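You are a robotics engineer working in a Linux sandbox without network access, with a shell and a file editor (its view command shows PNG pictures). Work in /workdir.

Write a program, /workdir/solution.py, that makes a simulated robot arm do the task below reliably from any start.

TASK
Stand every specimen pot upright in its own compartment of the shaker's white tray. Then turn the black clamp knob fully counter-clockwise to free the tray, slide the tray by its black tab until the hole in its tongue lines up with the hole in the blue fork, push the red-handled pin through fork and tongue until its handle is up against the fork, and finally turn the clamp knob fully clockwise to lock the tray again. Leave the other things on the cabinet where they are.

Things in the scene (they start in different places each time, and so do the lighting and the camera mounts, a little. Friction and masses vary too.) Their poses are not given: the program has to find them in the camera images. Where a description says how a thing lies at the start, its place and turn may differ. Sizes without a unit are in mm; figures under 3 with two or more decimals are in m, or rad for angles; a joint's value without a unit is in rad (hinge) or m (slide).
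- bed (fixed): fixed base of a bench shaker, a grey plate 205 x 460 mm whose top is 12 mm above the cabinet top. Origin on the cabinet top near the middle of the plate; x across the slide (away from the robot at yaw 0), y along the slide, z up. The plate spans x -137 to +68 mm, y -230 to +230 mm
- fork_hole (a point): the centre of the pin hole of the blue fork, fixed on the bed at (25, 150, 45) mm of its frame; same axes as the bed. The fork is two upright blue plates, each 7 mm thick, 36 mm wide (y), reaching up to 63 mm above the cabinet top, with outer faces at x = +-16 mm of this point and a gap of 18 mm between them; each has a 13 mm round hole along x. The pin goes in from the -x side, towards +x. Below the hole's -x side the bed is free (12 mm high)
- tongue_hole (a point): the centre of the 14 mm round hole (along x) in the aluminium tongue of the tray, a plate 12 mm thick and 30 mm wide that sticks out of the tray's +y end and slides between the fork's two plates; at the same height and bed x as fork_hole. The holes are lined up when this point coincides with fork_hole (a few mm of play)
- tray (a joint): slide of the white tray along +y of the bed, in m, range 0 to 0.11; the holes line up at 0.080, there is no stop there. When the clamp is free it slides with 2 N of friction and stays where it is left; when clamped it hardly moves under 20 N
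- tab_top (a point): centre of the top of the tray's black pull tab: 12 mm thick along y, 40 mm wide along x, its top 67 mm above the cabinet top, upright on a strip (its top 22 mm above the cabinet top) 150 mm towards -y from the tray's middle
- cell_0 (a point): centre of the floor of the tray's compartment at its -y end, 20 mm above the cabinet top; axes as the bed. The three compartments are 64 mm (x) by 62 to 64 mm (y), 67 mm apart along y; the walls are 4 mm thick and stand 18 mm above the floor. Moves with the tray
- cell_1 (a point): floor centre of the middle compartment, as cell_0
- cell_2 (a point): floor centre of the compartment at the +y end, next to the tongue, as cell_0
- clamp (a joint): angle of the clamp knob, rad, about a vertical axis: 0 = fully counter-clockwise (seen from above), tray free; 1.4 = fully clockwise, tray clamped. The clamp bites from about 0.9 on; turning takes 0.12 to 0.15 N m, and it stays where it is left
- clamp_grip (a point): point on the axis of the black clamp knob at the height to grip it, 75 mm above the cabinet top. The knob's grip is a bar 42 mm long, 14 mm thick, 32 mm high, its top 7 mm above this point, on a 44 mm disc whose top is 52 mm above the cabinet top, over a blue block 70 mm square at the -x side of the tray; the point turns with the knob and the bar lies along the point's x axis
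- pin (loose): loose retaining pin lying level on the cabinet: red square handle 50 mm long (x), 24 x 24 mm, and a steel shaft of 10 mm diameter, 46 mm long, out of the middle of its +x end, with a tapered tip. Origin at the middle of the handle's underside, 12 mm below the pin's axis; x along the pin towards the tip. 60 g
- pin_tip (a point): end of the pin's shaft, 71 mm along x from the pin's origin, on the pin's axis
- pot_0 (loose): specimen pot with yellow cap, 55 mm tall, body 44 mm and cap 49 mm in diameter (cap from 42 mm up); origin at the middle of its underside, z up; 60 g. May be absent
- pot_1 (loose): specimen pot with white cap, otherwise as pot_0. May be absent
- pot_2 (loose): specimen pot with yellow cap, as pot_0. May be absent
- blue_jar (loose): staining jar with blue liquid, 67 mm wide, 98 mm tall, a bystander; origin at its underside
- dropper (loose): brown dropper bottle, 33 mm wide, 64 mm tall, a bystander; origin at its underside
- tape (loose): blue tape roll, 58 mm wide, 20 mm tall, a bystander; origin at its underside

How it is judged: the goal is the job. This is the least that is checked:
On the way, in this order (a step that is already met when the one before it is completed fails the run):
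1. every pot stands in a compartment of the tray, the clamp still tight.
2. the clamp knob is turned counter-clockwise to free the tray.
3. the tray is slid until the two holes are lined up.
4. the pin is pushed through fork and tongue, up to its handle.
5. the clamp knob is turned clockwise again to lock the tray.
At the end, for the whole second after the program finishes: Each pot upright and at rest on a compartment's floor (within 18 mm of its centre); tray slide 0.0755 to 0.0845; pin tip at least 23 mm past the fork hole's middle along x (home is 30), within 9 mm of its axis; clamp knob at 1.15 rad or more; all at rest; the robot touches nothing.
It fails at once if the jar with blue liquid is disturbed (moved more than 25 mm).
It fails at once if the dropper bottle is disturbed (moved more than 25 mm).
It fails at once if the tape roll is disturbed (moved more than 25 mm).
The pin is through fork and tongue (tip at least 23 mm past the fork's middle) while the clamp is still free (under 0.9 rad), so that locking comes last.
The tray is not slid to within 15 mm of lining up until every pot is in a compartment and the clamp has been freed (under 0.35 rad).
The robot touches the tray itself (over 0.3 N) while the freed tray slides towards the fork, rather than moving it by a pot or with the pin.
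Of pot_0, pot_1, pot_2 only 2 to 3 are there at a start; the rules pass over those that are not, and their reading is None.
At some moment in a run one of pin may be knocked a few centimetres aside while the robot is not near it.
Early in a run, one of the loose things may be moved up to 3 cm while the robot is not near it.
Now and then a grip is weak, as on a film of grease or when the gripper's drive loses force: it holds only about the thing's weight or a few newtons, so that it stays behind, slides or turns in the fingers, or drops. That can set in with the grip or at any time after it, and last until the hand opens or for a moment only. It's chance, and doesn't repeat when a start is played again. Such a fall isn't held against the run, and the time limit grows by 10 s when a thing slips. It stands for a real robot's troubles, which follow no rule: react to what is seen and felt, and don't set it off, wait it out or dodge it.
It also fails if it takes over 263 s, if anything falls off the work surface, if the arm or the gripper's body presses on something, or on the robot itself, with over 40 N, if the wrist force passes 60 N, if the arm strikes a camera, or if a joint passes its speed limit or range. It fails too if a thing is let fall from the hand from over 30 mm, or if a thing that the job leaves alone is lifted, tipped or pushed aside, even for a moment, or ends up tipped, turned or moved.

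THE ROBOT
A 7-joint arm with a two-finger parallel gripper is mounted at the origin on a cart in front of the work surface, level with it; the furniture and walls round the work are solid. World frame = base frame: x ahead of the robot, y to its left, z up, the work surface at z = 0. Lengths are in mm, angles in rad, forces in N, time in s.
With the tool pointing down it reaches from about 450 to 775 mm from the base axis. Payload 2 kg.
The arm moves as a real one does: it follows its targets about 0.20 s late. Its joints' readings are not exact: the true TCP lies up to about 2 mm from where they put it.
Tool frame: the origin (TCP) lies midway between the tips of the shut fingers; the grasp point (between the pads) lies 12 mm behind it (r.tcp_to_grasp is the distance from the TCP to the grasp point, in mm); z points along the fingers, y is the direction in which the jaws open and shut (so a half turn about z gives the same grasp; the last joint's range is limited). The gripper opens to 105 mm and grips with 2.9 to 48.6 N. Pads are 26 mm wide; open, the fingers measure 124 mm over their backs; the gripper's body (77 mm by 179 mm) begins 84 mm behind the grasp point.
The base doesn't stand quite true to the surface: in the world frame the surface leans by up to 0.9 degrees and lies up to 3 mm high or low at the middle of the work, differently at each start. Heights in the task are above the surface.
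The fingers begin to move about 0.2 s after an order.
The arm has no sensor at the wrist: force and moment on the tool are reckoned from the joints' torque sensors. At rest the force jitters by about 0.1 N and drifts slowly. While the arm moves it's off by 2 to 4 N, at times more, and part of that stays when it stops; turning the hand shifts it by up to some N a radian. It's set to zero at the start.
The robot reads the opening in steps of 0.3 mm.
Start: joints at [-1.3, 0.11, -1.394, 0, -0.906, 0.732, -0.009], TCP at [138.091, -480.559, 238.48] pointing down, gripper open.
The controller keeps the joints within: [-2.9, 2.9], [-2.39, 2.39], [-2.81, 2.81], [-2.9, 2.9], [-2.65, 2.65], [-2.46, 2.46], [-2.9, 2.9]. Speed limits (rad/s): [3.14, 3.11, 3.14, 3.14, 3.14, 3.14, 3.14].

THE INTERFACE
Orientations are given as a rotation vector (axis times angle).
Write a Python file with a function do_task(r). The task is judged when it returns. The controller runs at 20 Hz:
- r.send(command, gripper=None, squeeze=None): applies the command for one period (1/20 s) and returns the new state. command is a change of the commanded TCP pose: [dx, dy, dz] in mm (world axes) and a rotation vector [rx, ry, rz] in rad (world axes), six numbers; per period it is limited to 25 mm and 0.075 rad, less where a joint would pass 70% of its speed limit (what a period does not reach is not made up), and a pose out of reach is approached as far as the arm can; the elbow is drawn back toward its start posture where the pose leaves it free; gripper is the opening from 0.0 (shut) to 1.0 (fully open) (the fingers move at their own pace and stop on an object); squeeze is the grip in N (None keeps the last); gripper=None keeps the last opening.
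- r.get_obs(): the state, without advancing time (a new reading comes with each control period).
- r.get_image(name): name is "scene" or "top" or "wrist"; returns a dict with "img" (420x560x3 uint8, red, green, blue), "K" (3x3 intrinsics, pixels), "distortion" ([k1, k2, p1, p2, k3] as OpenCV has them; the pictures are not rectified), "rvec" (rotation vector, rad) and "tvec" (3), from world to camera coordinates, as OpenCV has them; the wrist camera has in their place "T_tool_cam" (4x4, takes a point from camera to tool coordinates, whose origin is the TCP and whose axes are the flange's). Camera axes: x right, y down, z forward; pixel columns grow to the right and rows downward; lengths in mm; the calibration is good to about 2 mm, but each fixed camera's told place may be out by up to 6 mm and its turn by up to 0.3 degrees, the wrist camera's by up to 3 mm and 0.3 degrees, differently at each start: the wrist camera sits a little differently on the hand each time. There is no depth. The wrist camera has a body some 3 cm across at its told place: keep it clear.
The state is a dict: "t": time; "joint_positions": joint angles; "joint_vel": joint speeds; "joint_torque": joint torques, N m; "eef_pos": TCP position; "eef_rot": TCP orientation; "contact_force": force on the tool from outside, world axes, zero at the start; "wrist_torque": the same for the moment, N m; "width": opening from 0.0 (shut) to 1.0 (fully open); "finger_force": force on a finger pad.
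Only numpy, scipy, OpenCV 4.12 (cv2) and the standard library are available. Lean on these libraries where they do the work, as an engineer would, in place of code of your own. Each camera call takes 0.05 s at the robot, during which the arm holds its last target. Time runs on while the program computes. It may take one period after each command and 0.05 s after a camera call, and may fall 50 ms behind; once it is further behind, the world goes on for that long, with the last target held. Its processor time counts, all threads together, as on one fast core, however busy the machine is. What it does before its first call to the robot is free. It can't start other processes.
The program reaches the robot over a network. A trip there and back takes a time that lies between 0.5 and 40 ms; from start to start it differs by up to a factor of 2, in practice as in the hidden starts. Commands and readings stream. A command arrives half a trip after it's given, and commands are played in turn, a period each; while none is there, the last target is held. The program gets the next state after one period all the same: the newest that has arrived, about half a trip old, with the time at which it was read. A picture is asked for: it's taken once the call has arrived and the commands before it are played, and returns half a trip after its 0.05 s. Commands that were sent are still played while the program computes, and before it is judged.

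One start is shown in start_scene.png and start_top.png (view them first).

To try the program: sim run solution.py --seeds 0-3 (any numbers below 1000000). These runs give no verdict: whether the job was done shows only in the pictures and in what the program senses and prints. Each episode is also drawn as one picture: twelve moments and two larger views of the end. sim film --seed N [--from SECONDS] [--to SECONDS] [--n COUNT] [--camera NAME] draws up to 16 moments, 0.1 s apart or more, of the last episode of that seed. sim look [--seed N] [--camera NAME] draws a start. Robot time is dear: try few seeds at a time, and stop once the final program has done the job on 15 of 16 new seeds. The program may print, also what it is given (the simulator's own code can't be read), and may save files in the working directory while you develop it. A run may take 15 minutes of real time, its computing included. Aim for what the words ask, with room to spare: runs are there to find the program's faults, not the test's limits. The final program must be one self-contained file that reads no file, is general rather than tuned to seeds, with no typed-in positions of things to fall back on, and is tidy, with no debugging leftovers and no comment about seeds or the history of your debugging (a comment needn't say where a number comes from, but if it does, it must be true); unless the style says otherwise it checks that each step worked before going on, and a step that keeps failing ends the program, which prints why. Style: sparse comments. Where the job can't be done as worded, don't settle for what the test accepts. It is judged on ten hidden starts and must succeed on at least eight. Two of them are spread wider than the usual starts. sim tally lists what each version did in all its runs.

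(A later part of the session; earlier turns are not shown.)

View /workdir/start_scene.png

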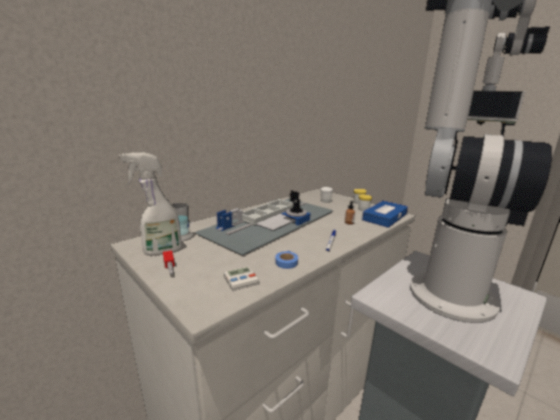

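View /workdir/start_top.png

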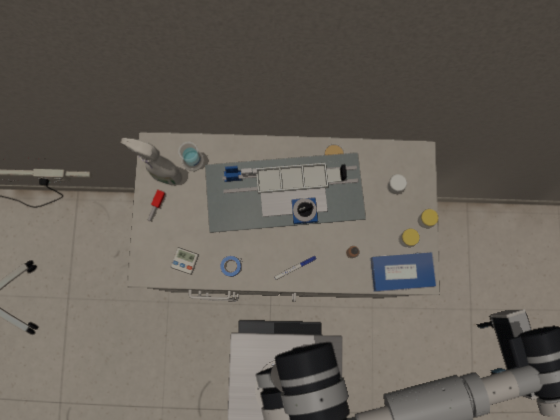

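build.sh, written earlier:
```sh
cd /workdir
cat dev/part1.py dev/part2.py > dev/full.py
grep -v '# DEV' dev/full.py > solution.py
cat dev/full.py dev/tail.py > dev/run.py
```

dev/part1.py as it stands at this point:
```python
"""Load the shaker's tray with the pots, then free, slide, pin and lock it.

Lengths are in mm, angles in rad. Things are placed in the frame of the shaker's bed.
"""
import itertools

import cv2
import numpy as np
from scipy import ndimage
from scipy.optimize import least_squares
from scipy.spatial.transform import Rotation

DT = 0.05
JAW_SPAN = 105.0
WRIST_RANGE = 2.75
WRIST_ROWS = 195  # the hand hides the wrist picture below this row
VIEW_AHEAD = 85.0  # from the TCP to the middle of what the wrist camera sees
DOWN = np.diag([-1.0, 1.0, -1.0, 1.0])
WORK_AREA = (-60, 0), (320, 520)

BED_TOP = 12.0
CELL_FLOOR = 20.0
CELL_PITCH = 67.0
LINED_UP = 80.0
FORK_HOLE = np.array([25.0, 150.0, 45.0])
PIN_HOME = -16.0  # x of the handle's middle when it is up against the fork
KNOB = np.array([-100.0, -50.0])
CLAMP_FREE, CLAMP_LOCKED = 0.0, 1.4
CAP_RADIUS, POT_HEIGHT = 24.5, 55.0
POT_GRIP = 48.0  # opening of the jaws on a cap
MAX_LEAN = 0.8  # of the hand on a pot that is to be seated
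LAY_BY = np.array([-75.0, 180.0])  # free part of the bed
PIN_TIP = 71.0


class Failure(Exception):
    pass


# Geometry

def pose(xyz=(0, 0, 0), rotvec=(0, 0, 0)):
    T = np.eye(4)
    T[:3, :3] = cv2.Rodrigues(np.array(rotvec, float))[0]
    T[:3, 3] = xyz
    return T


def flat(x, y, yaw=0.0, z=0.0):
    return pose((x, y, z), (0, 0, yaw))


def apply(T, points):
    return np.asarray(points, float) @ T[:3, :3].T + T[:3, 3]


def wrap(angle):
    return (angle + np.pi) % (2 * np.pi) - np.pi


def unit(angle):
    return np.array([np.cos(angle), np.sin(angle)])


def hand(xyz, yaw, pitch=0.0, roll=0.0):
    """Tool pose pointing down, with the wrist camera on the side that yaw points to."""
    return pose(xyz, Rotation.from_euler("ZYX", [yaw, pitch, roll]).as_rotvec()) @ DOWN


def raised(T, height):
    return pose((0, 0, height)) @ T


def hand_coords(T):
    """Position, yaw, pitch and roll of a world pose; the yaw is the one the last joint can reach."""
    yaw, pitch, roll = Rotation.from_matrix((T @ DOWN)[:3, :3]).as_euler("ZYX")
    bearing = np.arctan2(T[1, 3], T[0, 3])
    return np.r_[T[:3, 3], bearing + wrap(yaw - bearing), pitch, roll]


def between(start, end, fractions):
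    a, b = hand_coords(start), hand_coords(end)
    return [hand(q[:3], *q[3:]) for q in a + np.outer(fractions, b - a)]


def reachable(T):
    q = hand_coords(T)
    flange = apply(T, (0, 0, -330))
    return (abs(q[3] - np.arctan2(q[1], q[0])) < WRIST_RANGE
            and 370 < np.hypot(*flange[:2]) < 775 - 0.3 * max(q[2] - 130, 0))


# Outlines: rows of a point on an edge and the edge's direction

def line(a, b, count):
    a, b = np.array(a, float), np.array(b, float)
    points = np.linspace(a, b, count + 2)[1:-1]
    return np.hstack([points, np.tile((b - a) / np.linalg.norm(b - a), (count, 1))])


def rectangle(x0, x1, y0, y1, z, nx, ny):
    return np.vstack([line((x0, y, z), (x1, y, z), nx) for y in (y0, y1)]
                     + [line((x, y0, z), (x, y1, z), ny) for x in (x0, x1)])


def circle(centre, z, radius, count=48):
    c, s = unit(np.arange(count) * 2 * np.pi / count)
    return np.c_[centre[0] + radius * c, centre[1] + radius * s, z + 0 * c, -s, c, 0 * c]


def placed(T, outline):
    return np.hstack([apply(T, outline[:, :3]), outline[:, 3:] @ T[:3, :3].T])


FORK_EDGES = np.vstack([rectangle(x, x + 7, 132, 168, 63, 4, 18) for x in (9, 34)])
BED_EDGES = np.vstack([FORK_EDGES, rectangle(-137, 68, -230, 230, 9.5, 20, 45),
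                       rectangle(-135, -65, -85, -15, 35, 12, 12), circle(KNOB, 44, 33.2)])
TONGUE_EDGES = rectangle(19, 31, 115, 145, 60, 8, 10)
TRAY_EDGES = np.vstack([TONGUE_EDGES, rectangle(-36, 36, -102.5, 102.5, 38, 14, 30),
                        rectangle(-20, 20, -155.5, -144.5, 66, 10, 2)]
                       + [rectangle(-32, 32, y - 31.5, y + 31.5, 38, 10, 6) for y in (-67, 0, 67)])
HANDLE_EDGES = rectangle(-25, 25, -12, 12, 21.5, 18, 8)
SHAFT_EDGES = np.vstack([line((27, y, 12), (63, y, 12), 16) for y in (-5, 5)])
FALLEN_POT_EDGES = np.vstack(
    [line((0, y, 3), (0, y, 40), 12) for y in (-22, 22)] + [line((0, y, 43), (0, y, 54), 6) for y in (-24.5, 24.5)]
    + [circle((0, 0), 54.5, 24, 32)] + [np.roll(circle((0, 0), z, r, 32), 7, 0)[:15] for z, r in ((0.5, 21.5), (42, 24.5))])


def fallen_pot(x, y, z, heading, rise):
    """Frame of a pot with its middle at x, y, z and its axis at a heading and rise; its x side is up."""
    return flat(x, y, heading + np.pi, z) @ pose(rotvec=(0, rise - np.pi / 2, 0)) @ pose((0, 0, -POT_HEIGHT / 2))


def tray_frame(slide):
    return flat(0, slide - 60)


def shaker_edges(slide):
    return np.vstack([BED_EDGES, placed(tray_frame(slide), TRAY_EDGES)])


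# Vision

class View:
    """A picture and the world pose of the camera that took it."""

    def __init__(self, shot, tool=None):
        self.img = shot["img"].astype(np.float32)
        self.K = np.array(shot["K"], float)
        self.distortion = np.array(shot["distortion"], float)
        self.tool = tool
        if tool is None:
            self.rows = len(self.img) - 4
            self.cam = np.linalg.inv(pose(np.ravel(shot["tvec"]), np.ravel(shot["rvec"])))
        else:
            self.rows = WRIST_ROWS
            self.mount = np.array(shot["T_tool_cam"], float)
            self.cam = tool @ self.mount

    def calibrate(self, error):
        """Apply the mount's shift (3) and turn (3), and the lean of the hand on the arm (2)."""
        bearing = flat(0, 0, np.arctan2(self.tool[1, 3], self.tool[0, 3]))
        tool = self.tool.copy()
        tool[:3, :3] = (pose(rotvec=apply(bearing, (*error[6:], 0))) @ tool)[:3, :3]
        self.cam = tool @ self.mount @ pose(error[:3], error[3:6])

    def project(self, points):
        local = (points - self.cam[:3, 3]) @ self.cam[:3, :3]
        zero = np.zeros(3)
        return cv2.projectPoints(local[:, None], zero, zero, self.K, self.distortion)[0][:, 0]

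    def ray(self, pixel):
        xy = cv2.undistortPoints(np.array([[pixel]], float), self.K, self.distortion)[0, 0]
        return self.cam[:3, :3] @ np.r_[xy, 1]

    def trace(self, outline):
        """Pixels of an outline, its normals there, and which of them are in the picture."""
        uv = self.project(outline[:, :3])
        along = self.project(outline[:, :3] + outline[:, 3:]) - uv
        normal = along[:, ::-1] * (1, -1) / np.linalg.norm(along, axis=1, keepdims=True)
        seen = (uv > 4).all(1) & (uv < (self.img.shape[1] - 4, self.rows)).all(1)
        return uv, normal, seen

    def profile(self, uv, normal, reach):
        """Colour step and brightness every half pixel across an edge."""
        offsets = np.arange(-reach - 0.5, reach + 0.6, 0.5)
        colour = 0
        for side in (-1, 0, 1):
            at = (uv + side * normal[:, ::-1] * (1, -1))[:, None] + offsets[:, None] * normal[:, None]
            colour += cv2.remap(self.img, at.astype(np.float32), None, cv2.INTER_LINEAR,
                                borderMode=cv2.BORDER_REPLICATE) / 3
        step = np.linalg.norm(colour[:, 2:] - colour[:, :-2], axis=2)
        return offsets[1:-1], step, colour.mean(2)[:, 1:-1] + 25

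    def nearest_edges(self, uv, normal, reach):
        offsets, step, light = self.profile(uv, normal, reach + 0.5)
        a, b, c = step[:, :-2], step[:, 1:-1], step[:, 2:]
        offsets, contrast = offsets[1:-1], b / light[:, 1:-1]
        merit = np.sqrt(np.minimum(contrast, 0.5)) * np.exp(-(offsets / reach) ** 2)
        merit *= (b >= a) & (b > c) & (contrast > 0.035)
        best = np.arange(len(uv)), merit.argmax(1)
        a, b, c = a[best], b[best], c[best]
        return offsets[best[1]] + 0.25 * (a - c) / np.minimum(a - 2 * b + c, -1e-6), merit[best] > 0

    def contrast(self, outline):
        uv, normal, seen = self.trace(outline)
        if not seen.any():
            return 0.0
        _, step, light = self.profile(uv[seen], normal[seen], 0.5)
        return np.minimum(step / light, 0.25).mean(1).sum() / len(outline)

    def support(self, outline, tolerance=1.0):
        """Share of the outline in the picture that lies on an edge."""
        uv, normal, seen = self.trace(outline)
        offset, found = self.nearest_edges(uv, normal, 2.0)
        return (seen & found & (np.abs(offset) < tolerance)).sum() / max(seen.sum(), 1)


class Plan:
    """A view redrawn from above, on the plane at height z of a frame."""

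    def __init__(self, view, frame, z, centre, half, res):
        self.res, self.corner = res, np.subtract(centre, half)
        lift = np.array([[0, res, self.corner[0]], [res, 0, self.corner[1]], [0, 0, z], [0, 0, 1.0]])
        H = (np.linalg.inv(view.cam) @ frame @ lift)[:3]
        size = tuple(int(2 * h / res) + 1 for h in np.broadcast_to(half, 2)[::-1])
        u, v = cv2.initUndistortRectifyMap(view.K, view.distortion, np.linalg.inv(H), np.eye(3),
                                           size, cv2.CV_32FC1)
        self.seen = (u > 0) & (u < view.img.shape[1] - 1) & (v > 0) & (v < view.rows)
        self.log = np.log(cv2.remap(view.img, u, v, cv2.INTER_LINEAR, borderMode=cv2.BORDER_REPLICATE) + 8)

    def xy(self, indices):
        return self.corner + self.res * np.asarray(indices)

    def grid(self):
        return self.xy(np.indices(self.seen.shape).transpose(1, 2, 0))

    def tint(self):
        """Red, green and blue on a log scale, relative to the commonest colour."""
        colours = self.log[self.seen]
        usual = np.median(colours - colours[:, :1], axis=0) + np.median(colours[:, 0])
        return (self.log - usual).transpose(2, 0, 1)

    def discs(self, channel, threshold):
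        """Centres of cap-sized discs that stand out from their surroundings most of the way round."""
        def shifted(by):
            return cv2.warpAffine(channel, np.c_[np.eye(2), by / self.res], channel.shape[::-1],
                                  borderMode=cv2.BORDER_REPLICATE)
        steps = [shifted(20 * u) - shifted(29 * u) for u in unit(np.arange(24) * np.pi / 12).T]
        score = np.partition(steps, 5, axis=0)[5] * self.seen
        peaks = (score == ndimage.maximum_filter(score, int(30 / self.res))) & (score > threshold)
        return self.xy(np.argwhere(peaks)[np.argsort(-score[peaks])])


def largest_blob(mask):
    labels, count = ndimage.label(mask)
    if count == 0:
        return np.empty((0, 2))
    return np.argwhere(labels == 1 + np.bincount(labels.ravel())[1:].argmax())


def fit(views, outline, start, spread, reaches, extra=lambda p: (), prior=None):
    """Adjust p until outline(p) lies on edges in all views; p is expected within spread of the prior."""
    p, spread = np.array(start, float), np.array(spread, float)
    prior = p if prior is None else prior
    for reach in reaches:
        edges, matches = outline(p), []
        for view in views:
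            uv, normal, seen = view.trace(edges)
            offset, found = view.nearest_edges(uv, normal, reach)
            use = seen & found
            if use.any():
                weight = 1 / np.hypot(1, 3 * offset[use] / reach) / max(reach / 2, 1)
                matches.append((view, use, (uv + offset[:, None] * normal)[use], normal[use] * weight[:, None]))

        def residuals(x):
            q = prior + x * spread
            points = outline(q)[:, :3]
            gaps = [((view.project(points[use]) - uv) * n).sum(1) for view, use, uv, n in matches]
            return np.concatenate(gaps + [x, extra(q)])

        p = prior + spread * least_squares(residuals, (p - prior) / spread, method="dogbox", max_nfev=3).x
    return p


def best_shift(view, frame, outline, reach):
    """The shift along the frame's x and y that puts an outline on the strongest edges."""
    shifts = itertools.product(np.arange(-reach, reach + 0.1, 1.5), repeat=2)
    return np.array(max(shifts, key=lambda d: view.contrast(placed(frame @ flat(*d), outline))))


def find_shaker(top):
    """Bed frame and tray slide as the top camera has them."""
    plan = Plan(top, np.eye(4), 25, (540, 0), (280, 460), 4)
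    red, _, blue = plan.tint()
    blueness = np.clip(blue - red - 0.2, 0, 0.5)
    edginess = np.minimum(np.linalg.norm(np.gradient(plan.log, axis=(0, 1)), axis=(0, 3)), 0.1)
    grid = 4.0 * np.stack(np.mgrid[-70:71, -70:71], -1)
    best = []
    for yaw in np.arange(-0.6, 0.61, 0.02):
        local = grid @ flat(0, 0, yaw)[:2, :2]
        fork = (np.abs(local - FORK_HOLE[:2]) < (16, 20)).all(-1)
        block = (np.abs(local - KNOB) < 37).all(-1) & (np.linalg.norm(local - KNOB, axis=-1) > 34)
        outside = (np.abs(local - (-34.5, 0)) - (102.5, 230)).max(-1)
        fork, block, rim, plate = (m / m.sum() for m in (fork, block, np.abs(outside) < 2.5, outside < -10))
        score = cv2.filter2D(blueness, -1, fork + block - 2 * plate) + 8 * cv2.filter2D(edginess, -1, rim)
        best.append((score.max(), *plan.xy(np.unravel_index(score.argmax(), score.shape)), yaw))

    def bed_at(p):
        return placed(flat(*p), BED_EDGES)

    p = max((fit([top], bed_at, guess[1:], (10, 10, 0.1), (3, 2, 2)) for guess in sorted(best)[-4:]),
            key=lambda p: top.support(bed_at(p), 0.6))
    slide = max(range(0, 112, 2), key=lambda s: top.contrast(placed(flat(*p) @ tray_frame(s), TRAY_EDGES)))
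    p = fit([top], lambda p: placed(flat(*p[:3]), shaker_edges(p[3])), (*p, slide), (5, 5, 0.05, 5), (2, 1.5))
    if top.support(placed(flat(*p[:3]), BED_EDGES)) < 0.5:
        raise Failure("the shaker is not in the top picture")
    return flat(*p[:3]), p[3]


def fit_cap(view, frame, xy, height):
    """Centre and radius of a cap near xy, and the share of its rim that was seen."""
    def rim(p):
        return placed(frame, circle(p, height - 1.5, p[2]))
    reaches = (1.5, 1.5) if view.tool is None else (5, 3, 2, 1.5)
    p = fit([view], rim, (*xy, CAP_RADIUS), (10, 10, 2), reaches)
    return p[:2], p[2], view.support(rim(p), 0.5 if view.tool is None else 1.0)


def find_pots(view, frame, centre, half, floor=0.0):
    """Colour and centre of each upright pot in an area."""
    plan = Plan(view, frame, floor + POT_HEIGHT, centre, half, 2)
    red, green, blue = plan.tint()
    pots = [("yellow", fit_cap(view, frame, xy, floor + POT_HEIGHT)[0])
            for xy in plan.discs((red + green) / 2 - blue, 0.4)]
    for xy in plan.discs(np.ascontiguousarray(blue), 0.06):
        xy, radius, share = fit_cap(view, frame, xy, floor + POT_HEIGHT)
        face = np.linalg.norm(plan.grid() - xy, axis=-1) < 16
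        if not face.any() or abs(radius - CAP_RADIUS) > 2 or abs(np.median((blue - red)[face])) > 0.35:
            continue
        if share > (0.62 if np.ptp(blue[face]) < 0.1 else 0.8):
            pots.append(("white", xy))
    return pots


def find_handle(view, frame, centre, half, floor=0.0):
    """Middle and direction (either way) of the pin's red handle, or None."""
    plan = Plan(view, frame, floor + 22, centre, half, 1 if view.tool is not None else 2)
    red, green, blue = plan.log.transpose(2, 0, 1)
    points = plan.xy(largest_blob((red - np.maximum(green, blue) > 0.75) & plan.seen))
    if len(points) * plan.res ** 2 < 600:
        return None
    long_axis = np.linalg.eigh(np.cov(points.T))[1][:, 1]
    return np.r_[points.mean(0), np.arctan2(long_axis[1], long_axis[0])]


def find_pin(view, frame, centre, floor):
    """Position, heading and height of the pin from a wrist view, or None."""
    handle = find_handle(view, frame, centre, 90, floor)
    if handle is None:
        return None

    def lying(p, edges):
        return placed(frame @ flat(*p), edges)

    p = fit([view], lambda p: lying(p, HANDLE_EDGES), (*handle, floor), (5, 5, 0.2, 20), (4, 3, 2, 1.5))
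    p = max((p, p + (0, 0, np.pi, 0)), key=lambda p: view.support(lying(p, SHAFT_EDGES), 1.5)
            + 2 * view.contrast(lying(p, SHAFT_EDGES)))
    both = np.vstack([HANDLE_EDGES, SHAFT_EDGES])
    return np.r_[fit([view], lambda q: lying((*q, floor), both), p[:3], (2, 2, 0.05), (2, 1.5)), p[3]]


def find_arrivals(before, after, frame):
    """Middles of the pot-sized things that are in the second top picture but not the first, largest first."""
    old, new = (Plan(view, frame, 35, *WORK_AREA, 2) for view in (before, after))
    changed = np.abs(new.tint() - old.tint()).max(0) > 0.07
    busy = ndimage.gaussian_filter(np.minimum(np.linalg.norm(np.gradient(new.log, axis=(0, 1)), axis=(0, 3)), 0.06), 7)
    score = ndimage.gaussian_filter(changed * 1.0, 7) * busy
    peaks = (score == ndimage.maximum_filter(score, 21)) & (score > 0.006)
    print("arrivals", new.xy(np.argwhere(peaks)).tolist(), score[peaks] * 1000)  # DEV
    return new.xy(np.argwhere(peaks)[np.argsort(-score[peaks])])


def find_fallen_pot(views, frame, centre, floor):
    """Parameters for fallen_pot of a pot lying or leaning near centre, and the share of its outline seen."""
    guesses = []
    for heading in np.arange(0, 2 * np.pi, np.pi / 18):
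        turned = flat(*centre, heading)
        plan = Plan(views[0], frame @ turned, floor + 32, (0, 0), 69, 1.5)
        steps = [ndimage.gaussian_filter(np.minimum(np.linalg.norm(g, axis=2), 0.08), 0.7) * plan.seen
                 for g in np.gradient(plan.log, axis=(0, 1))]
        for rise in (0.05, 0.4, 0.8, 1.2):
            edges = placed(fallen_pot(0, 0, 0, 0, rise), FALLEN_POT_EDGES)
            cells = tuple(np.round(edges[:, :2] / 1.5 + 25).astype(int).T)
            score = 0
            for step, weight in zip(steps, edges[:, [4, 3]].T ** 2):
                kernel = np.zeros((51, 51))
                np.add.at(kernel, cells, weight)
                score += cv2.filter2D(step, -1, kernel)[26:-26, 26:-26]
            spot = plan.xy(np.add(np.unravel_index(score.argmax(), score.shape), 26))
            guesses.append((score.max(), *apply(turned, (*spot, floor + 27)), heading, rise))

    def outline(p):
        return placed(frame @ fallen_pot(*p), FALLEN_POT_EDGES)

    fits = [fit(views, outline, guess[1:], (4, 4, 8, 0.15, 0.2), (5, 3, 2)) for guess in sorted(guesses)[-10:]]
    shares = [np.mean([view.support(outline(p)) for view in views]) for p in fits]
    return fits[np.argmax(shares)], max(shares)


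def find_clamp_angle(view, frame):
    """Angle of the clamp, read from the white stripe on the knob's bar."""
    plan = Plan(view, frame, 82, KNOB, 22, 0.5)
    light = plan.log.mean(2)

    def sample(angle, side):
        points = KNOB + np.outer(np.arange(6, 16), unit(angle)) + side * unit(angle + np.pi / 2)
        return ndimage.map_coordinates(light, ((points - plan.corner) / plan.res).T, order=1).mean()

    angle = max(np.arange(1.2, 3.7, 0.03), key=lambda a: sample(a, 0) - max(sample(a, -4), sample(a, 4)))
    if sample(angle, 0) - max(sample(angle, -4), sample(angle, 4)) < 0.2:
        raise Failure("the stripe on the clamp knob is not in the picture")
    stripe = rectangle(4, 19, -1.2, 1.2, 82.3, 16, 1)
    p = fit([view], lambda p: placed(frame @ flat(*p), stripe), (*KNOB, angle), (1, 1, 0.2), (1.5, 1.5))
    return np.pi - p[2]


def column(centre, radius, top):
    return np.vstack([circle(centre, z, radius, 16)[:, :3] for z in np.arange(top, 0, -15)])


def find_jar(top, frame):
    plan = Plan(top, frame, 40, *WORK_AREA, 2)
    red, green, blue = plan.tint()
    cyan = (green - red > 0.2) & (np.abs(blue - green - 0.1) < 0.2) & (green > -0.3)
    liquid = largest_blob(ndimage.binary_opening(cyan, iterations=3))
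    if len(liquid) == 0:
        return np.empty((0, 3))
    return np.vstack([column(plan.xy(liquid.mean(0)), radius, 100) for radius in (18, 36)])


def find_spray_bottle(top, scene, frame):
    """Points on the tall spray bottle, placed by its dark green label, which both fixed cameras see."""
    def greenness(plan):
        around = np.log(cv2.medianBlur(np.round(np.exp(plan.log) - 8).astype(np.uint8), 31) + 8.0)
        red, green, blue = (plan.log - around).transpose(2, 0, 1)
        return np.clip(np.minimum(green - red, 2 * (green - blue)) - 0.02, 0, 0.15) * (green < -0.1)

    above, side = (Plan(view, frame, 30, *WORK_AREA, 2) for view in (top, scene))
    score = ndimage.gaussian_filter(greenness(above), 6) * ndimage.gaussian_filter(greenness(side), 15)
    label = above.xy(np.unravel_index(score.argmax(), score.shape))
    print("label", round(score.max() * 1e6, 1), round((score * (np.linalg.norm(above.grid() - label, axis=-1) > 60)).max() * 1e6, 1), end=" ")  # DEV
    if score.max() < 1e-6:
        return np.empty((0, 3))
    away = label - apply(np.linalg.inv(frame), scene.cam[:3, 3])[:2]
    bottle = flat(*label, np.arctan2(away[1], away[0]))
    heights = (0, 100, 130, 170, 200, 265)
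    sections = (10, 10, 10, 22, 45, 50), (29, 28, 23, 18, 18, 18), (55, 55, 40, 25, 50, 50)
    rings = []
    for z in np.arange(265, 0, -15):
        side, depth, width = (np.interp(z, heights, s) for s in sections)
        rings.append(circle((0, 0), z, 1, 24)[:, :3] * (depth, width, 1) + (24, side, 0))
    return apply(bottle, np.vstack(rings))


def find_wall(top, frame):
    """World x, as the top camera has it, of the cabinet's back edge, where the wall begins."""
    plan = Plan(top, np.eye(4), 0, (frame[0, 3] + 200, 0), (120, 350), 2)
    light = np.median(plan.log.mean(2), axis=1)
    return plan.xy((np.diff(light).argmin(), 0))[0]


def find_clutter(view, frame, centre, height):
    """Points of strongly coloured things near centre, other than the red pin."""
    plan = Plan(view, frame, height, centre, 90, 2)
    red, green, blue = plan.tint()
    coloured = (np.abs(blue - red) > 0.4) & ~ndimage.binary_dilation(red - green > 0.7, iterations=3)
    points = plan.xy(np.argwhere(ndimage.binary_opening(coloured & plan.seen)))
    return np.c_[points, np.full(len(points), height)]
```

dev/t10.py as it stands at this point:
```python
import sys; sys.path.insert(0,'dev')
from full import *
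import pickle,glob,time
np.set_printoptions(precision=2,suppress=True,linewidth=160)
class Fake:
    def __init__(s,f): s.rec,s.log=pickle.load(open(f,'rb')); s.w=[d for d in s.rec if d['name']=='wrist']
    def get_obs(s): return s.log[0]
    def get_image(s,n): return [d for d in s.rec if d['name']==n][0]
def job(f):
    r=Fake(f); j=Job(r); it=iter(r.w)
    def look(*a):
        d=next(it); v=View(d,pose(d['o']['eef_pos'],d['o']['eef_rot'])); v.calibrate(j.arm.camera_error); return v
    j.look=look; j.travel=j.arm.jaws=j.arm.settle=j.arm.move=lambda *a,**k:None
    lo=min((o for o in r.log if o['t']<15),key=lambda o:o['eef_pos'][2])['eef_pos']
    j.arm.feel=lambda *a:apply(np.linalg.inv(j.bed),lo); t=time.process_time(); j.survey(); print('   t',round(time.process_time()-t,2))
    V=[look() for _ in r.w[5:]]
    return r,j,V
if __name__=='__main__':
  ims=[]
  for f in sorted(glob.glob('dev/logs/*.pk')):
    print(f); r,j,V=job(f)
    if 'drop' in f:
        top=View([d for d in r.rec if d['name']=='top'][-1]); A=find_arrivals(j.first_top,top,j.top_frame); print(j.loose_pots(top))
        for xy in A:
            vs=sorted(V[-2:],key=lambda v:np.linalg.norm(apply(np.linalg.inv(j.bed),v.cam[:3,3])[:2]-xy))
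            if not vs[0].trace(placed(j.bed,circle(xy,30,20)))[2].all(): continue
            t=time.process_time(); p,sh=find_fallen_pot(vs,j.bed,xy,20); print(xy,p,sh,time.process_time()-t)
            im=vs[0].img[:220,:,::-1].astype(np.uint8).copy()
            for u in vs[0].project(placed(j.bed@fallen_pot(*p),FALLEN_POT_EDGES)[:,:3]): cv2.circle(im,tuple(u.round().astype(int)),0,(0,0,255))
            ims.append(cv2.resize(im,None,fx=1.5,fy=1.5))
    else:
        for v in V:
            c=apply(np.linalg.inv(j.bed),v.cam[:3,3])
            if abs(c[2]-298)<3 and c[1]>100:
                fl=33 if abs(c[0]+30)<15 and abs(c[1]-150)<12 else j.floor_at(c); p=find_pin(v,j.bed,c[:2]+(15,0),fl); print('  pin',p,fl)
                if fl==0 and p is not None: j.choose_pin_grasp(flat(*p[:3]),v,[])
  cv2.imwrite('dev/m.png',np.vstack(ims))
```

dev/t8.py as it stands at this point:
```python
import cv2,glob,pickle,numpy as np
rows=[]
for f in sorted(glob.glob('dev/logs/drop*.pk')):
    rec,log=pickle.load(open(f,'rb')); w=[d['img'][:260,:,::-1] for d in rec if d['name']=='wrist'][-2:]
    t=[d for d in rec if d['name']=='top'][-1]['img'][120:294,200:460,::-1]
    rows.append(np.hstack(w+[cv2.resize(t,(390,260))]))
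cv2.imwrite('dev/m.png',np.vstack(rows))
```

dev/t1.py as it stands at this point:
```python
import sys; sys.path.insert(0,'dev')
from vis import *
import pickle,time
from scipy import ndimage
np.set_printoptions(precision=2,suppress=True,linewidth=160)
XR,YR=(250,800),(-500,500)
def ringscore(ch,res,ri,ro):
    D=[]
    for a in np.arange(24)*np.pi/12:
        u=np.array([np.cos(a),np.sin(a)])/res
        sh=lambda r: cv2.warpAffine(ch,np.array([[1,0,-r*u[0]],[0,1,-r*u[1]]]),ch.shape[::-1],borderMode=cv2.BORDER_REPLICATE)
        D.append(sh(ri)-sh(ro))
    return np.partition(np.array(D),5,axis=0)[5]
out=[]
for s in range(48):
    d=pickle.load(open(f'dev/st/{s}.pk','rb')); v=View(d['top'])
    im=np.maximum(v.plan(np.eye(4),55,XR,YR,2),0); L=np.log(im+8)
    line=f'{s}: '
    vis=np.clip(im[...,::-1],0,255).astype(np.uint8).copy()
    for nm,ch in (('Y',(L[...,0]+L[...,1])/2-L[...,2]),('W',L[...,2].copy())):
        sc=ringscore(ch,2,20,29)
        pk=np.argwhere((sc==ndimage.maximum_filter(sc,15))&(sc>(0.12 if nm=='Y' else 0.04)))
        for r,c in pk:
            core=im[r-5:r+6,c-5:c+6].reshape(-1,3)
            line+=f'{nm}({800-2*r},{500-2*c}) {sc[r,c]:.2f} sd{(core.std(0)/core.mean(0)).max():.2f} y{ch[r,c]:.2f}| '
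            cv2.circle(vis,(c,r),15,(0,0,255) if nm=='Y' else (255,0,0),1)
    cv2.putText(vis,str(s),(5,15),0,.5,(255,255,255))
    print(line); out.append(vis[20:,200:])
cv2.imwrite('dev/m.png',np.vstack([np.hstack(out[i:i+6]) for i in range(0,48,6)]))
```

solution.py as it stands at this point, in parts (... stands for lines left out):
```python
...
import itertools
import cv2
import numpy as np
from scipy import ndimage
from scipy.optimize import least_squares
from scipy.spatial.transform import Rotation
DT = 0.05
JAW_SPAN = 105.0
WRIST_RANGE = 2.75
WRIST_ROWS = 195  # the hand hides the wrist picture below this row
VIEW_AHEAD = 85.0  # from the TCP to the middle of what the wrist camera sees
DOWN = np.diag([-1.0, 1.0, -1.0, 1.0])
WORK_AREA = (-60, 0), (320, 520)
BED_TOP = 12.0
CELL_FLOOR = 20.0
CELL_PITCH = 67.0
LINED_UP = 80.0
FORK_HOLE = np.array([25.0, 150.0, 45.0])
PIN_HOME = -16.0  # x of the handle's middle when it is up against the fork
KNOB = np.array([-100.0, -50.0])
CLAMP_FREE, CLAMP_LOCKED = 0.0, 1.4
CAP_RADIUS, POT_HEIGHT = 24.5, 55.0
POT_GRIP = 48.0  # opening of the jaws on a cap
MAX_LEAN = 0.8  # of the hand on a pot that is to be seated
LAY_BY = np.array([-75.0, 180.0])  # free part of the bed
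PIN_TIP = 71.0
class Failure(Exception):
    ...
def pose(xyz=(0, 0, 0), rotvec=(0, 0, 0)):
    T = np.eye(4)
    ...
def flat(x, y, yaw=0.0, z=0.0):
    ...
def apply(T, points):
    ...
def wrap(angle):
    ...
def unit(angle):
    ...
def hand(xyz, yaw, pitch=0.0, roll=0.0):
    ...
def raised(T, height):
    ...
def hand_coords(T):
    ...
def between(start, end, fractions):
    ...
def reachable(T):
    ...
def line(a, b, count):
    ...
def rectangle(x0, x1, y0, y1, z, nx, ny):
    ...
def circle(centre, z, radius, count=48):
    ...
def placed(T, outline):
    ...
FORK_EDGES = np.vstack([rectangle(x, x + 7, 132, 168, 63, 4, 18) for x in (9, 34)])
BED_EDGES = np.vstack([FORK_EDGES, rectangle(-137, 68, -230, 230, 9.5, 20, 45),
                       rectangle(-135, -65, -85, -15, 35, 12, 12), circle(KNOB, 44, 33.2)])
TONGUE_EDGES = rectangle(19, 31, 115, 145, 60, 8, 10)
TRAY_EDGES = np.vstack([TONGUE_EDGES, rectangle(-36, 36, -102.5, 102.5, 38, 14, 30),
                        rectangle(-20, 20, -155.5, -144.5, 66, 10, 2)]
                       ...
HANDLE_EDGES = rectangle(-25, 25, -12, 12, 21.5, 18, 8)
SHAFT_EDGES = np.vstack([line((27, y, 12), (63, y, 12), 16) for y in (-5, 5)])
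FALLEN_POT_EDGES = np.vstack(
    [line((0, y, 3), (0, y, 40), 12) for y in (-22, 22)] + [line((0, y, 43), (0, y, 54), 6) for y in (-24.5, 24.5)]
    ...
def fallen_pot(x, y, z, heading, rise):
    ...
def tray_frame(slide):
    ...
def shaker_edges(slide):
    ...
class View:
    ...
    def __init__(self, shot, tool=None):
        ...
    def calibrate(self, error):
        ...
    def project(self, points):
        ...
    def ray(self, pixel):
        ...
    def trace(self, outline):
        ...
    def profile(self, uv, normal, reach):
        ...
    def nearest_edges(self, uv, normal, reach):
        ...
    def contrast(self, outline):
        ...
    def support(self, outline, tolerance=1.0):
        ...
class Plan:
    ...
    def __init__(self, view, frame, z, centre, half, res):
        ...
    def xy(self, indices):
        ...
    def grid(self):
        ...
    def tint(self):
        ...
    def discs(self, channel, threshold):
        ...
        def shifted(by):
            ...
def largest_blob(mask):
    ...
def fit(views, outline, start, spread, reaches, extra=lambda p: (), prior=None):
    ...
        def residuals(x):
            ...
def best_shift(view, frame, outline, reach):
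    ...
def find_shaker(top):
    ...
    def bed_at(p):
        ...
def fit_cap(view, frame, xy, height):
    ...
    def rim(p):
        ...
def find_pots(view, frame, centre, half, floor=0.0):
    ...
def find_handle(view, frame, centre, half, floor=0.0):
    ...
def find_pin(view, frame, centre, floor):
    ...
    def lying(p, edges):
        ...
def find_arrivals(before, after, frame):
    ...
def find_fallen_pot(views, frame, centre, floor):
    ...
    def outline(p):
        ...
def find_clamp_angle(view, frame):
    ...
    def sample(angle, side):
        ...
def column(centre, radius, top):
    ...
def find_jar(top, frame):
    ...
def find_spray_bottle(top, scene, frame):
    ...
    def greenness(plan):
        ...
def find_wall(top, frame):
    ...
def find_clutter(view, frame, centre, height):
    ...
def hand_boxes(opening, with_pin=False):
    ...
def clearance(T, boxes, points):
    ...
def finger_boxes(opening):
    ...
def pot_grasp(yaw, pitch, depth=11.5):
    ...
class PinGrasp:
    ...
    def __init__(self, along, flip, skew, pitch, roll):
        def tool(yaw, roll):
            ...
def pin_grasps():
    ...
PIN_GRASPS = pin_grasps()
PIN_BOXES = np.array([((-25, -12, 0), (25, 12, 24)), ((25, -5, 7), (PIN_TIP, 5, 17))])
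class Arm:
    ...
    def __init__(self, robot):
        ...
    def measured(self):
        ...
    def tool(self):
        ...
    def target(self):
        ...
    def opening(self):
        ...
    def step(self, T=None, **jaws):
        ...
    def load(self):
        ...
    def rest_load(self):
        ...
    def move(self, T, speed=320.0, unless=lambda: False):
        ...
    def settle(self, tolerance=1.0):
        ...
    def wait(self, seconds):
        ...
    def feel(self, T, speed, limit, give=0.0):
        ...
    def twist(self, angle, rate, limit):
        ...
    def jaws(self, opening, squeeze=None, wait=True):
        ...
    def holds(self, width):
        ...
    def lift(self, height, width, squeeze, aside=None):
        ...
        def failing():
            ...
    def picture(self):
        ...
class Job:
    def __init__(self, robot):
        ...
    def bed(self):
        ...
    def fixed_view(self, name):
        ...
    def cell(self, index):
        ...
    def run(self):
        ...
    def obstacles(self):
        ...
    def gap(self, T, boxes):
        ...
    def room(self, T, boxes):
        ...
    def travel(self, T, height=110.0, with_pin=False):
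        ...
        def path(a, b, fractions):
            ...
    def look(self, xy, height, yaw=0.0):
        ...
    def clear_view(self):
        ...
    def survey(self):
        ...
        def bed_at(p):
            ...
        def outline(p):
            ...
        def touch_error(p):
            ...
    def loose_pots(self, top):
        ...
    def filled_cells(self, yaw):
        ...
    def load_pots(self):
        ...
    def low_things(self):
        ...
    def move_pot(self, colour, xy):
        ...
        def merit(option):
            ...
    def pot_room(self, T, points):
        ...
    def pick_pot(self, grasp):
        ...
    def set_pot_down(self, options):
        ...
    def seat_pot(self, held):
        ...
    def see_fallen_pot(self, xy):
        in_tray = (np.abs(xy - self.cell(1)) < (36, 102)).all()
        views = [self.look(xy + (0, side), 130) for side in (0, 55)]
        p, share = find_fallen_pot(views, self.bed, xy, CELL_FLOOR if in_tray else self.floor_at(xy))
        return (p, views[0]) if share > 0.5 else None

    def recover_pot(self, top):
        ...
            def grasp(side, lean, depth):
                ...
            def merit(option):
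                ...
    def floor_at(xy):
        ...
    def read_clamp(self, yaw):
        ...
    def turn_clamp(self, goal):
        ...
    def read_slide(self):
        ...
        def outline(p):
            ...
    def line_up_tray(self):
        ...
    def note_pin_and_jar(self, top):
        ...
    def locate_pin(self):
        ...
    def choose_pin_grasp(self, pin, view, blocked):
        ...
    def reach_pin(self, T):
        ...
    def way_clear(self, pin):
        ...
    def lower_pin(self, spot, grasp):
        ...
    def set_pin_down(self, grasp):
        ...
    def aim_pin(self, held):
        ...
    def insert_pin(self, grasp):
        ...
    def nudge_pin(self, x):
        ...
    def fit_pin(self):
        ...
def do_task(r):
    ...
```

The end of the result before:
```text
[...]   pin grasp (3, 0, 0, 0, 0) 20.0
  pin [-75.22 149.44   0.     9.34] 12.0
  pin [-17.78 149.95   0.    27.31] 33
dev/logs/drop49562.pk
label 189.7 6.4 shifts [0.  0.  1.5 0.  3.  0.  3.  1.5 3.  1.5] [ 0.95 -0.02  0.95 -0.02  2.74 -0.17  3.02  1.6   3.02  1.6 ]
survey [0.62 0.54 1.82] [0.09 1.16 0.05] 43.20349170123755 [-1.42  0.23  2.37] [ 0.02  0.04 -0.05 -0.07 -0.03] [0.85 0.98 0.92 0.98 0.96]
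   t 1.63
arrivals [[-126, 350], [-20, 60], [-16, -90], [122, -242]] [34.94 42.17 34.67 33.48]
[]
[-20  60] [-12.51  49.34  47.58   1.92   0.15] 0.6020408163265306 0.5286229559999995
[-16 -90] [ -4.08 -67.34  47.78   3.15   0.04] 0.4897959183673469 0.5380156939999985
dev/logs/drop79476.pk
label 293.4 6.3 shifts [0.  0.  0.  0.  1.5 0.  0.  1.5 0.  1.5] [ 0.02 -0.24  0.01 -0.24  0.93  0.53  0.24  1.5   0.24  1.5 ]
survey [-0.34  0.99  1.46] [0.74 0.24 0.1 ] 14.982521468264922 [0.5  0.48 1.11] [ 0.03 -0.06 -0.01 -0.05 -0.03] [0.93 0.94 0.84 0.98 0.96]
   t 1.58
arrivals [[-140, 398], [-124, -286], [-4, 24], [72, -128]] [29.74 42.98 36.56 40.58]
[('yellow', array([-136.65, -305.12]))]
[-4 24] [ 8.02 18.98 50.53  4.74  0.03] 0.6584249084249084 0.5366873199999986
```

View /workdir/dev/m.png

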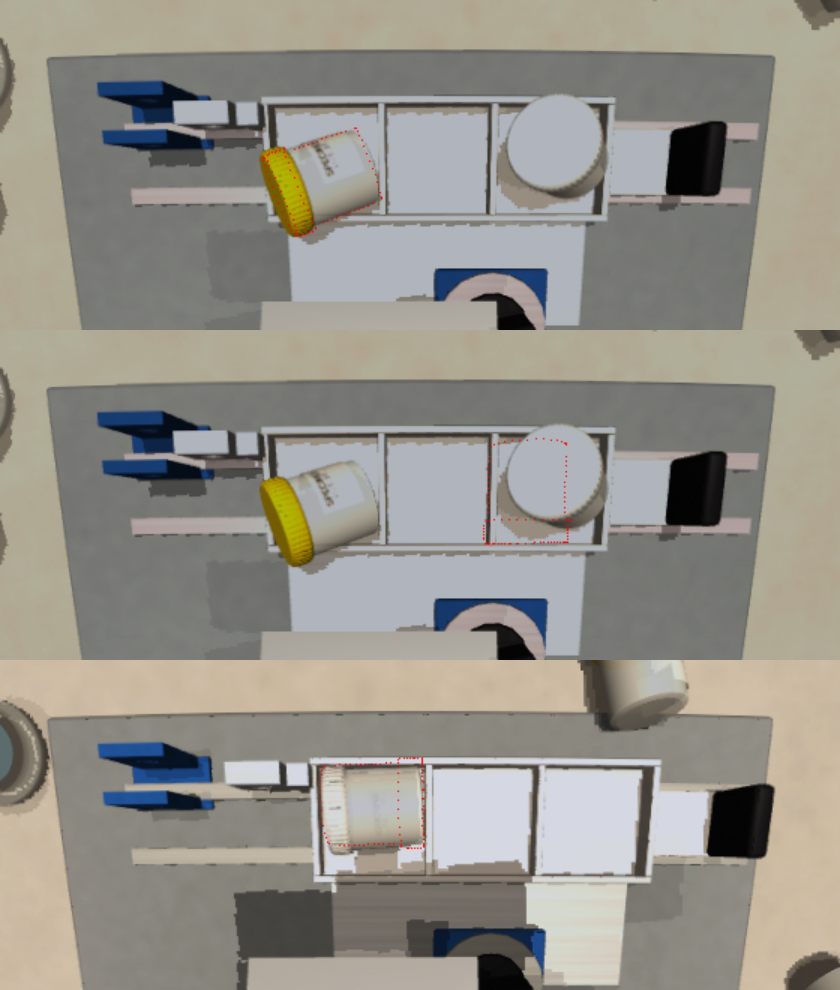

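```bash
cd /workdir; python3 - <<'E'
def sub(a,b,new):
    global s
    i=s.index(a); j=s.index(b,i); s=s[:i]+new+s[j:]
def rep(a,b):
    global s
    assert a in s,a
    s=s.replace(a,b)
s=open('dev/part1.py').read()
sub('def find_fallen_pot','def find_clamp_angle','''def without_tray(view, tray):
    """A copy of a view with the tray's walls painted out, so that their edges cannot pass for a pot's."""
    mask = np.zeros(view.img.shape[:2], np.uint8)
    walls = [((x, -102.5, 18), (x + 4, 102.5, 38)) for x in (-36, 32)]
    walls += [((-36, y - 2, 18), (36, y + 2, 38)) for y in (-100.5, -33.5, 33.5, 100.5)]
    for wall in walls:
        corners = view.project(apply(tray, list(itertools.product(*zip(*wall)))))
        cv2.fillConvexPoly(mask, cv2.convexHull(np.round(corners).astype(np.int32)), 1)
    mask = cv2.dilate(mask, np.ones((5, 5), np.uint8))
    clean = copy.copy(view)
    clean.img = cv2.inpaint(view.img.astype(np.uint8), mask, 2, cv2.INPAINT_TELEA).astype(np.float32)
    return clean


def find_fallen_pot(views, frame, tray, centre, floor):
    """Parameters for fallen_pot of a pot lying or leaning near centre, and the share of its outline seen."""
    def outline(p):
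        return placed(frame @ fallen_pot(*p), FALLEN_POT_EDGES)

    def share(p, views):
        return np.mean([view.support(outline(p)) for view in views])

    clean = [without_tray(view, frame @ tray) for view in views]
    guesses = {rise: [] for rise in (0.05, 0.4, 0.8, 1.2)}
    for heading in np.arange(0, 2 * np.pi, np.pi / 18):
        turned = flat(*centre, heading)
        plan = Plan(clean[0], frame @ turned, floor + 32, (0, 0), 69, 1.5)
        steps = [ndimage.gaussian_filter(np.minimum(np.linalg.norm(g, axis=2), 0.06), 0.7) * plan.seen
                 for g in np.gradient(plan.log, axis=(0, 1))]
        for rise in guesses:
            edges = placed(fallen_pot(0, 0, 0, 0, rise), FALLEN_POT_EDGES)
            cells = tuple(np.round(edges[:, :2] / 1.5 + 25).astype(int).T)
            score = 0
            for step, weight in zip(steps, edges[:, [4, 3]].T ** 2):
                kernel = np.zeros((51, 51))
                np.add.at(kernel, cells, weight)
                score += cv2.filter2D(step, -1, kernel)[26:-26, 26:-26]
            spot = plan.xy(np.add(np.unravel_index(score.argmax(), score.shape), 26))
            guesses[rise].append((score.max(), *apply(turned, (*spot, floor + 27 + 5 * rise)), heading, rise))
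    starts = [guess[1:] for group in guesses.values() for guess in sorted(group)[-4:]]
    fits = [fit(views, outline, start, (4, 4, 8, 0.15, 0.2), (6, 4, 3, 2)) for start in starts]
    best = max(fits, key=lambda p: share(p, views) + share(p, clean))
    print(sorted([(round(share(p, views), 2), round(share(p, clean), 2), p.round(1).tolist()) for p in fits], key=lambda x: -x[0] - x[1])[:4])  # DEV
    return best, share(best, views)


''')
rep("import itertools\n","import copy\nimport itertools\n")
open('dev/part1.py','w').write(s)
s=open('dev/part2.py').read()
rep('''        p, share = find_fallen_pot(views, self.bed, xy, CELL_FLOOR if in_tray else self.floor_at(xy))
''','''        floor = CELL_FLOOR if in_tray else self.floor_at(xy)
        p, share = find_fallen_pot(views, self.bed, tray_frame(self.slide), xy, floor)
''')
open('dev/part2.py','w').write(s)
s=open('dev/t10.py').read()
rep("find_fallen_pot(vs,j.bed,xy,20)","find_fallen_pot(vs,j.bed,tray_frame(j.slide),xy,20)")
rep("glob.glob('dev/logs/*.pk')","glob.glob('dev/logs/drop*.pk')")
rep("  cv2.imwrite","""  r,j,V=job('dev/logs/79476.pk'); v=V[0]; ims.append(cv2.resize(v.img[:220,:,::-1].astype(np.uint8),None,fx=1.5,fy=1.5))
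  pl=Plan(v,j.bed,55,(2,-320),75,2); R,G,Bl=pl.tint()
  for xy in pl.discs(np.ascontiguousarray(Bl),0.0): print(xy,fit_cap(v,j.bed,xy,55))
  print(find_pots(v,j.bed,np.array([2,-320]),75))
  cv2.imwrite""")
open('dev/t10.py','w').write(s)
E
sh dev/build.sh; python3 dev/t10.py | grep -v 'survey\|shifts'
```

View /workdir/dev/m.png

```text
dev/logs/drop49562.pk
   t 1.44
arrivals [[-126, 350], [-20, 60], [-16, -90], [122, -242]] [34.94 42.17 34.67 33.48]
[]
[(np.float64(0.62), np.float64(0.51), [-15.5, 48.3, 50.1, 2.1, 0.4]), (np.float64(0.56), np.float64(0.4), [-1.5, 53.6, 51.1, 4.0, 0.8]), (np.float64(0.55), np.float64(0.41), [-15.4, 46.8, 47.4, 2.1, 0.0]), (np.float64(0.54), np.float64(0.4), [-13.4, 48.1, 51.6, 1.8, 0.1])]
[-20  60] [-15.46  48.33  50.08   2.08   0.39] 0.6190476190476191 0.6961669750000006
[(np.float64(0.43), np.float64(0.34), [-0.1, -115.5, 46.9, 1.4, 0.4]), (np.float64(0.47), np.float64(0.29), [5.9, -83.5, 47.1, 4.7, 0.1]), (np.float64(0.4), np.float64(0.33), [-0.6, -117.3, 51.4, 1.4, 0.8]), (np.float64(0.35), np.float64(0.36), [-1.2, -123.5, 49.9, 4.6, 0.1])]
[-16 -90] [  -0.13 -115.5    46.91    1.41    0.38] 0.4336734693877551 0.7040887570000001
dev/logs/drop79476.pk
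   t 1.6
arrivals [[-140, 398], [-124, -286], [-4, 24], [72, -128]] [29.74 42.98 36.56 40.58]
[('yellow', array([-136.65, -305.12]))]
[(np.float64(0.66), np.float64(0.37), [6.8, 19.1, 53.8, 1.6, 0.4]), (np.float64(0.59), np.float64(0.4), [7.4, 22.8, 49.9, 1.7, 0.1]), (np.float64(0.51), np.float64(0.45), [8.0, 19.7, 50.5, 1.7, 0.4]), (np.float64(0.59), np.float64(0.35), [8.0, 20.5, 51.0, 4.7, 0.1])]
[-4 24] [ 6.75 19.05 53.82  1.56  0.43] 0.6627282491944146 0.7621993209999989
   t 1.46
[   5 -321] (array([   4.01, -321.1 ]), np.float64(24.072806413762677), np.float64(0.75))
[  51 -365] (array([  50.91, -365.48]), np.float64(24.33034842818501), np.float64(0.14705882352941177))
[ -73 -293] (array([ -72.42, -293.71]), np.float64(24.761644494724358), np.float64(0.10416666666666667))
[ -55 -289] (array([ -53.73, -288.49]), np.float64(24.05585433971098), np.float64(0.10416666666666667))
[ -17 -325] (array([ -17.04, -325.49]), np.float64(24.573829166897823), np.float64(0.16666666666666666))
[  17 -291] (array([  15.41, -291.95]), np.float64(25.261212625227152), np.float64(0.16666666666666666))
[ -47 -369] (array([ -47.  , -367.98]), np.float64(24.540986210982688), np.float64(0.03225806451612903))
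[ -27 -379] (array([ -26.69, -378.46]), np.float64(24.524716628957542), np.float64(0.04))
[  37 -313] (array([  36.41, -313.46]), np.float64(24.522971009621035), np.float64(0.20833333333333334))
[  49 -273] (array([  48.92, -274.98]), np.float64(24.512299914194386), np.float64(0.05128205128205128))
[]
```

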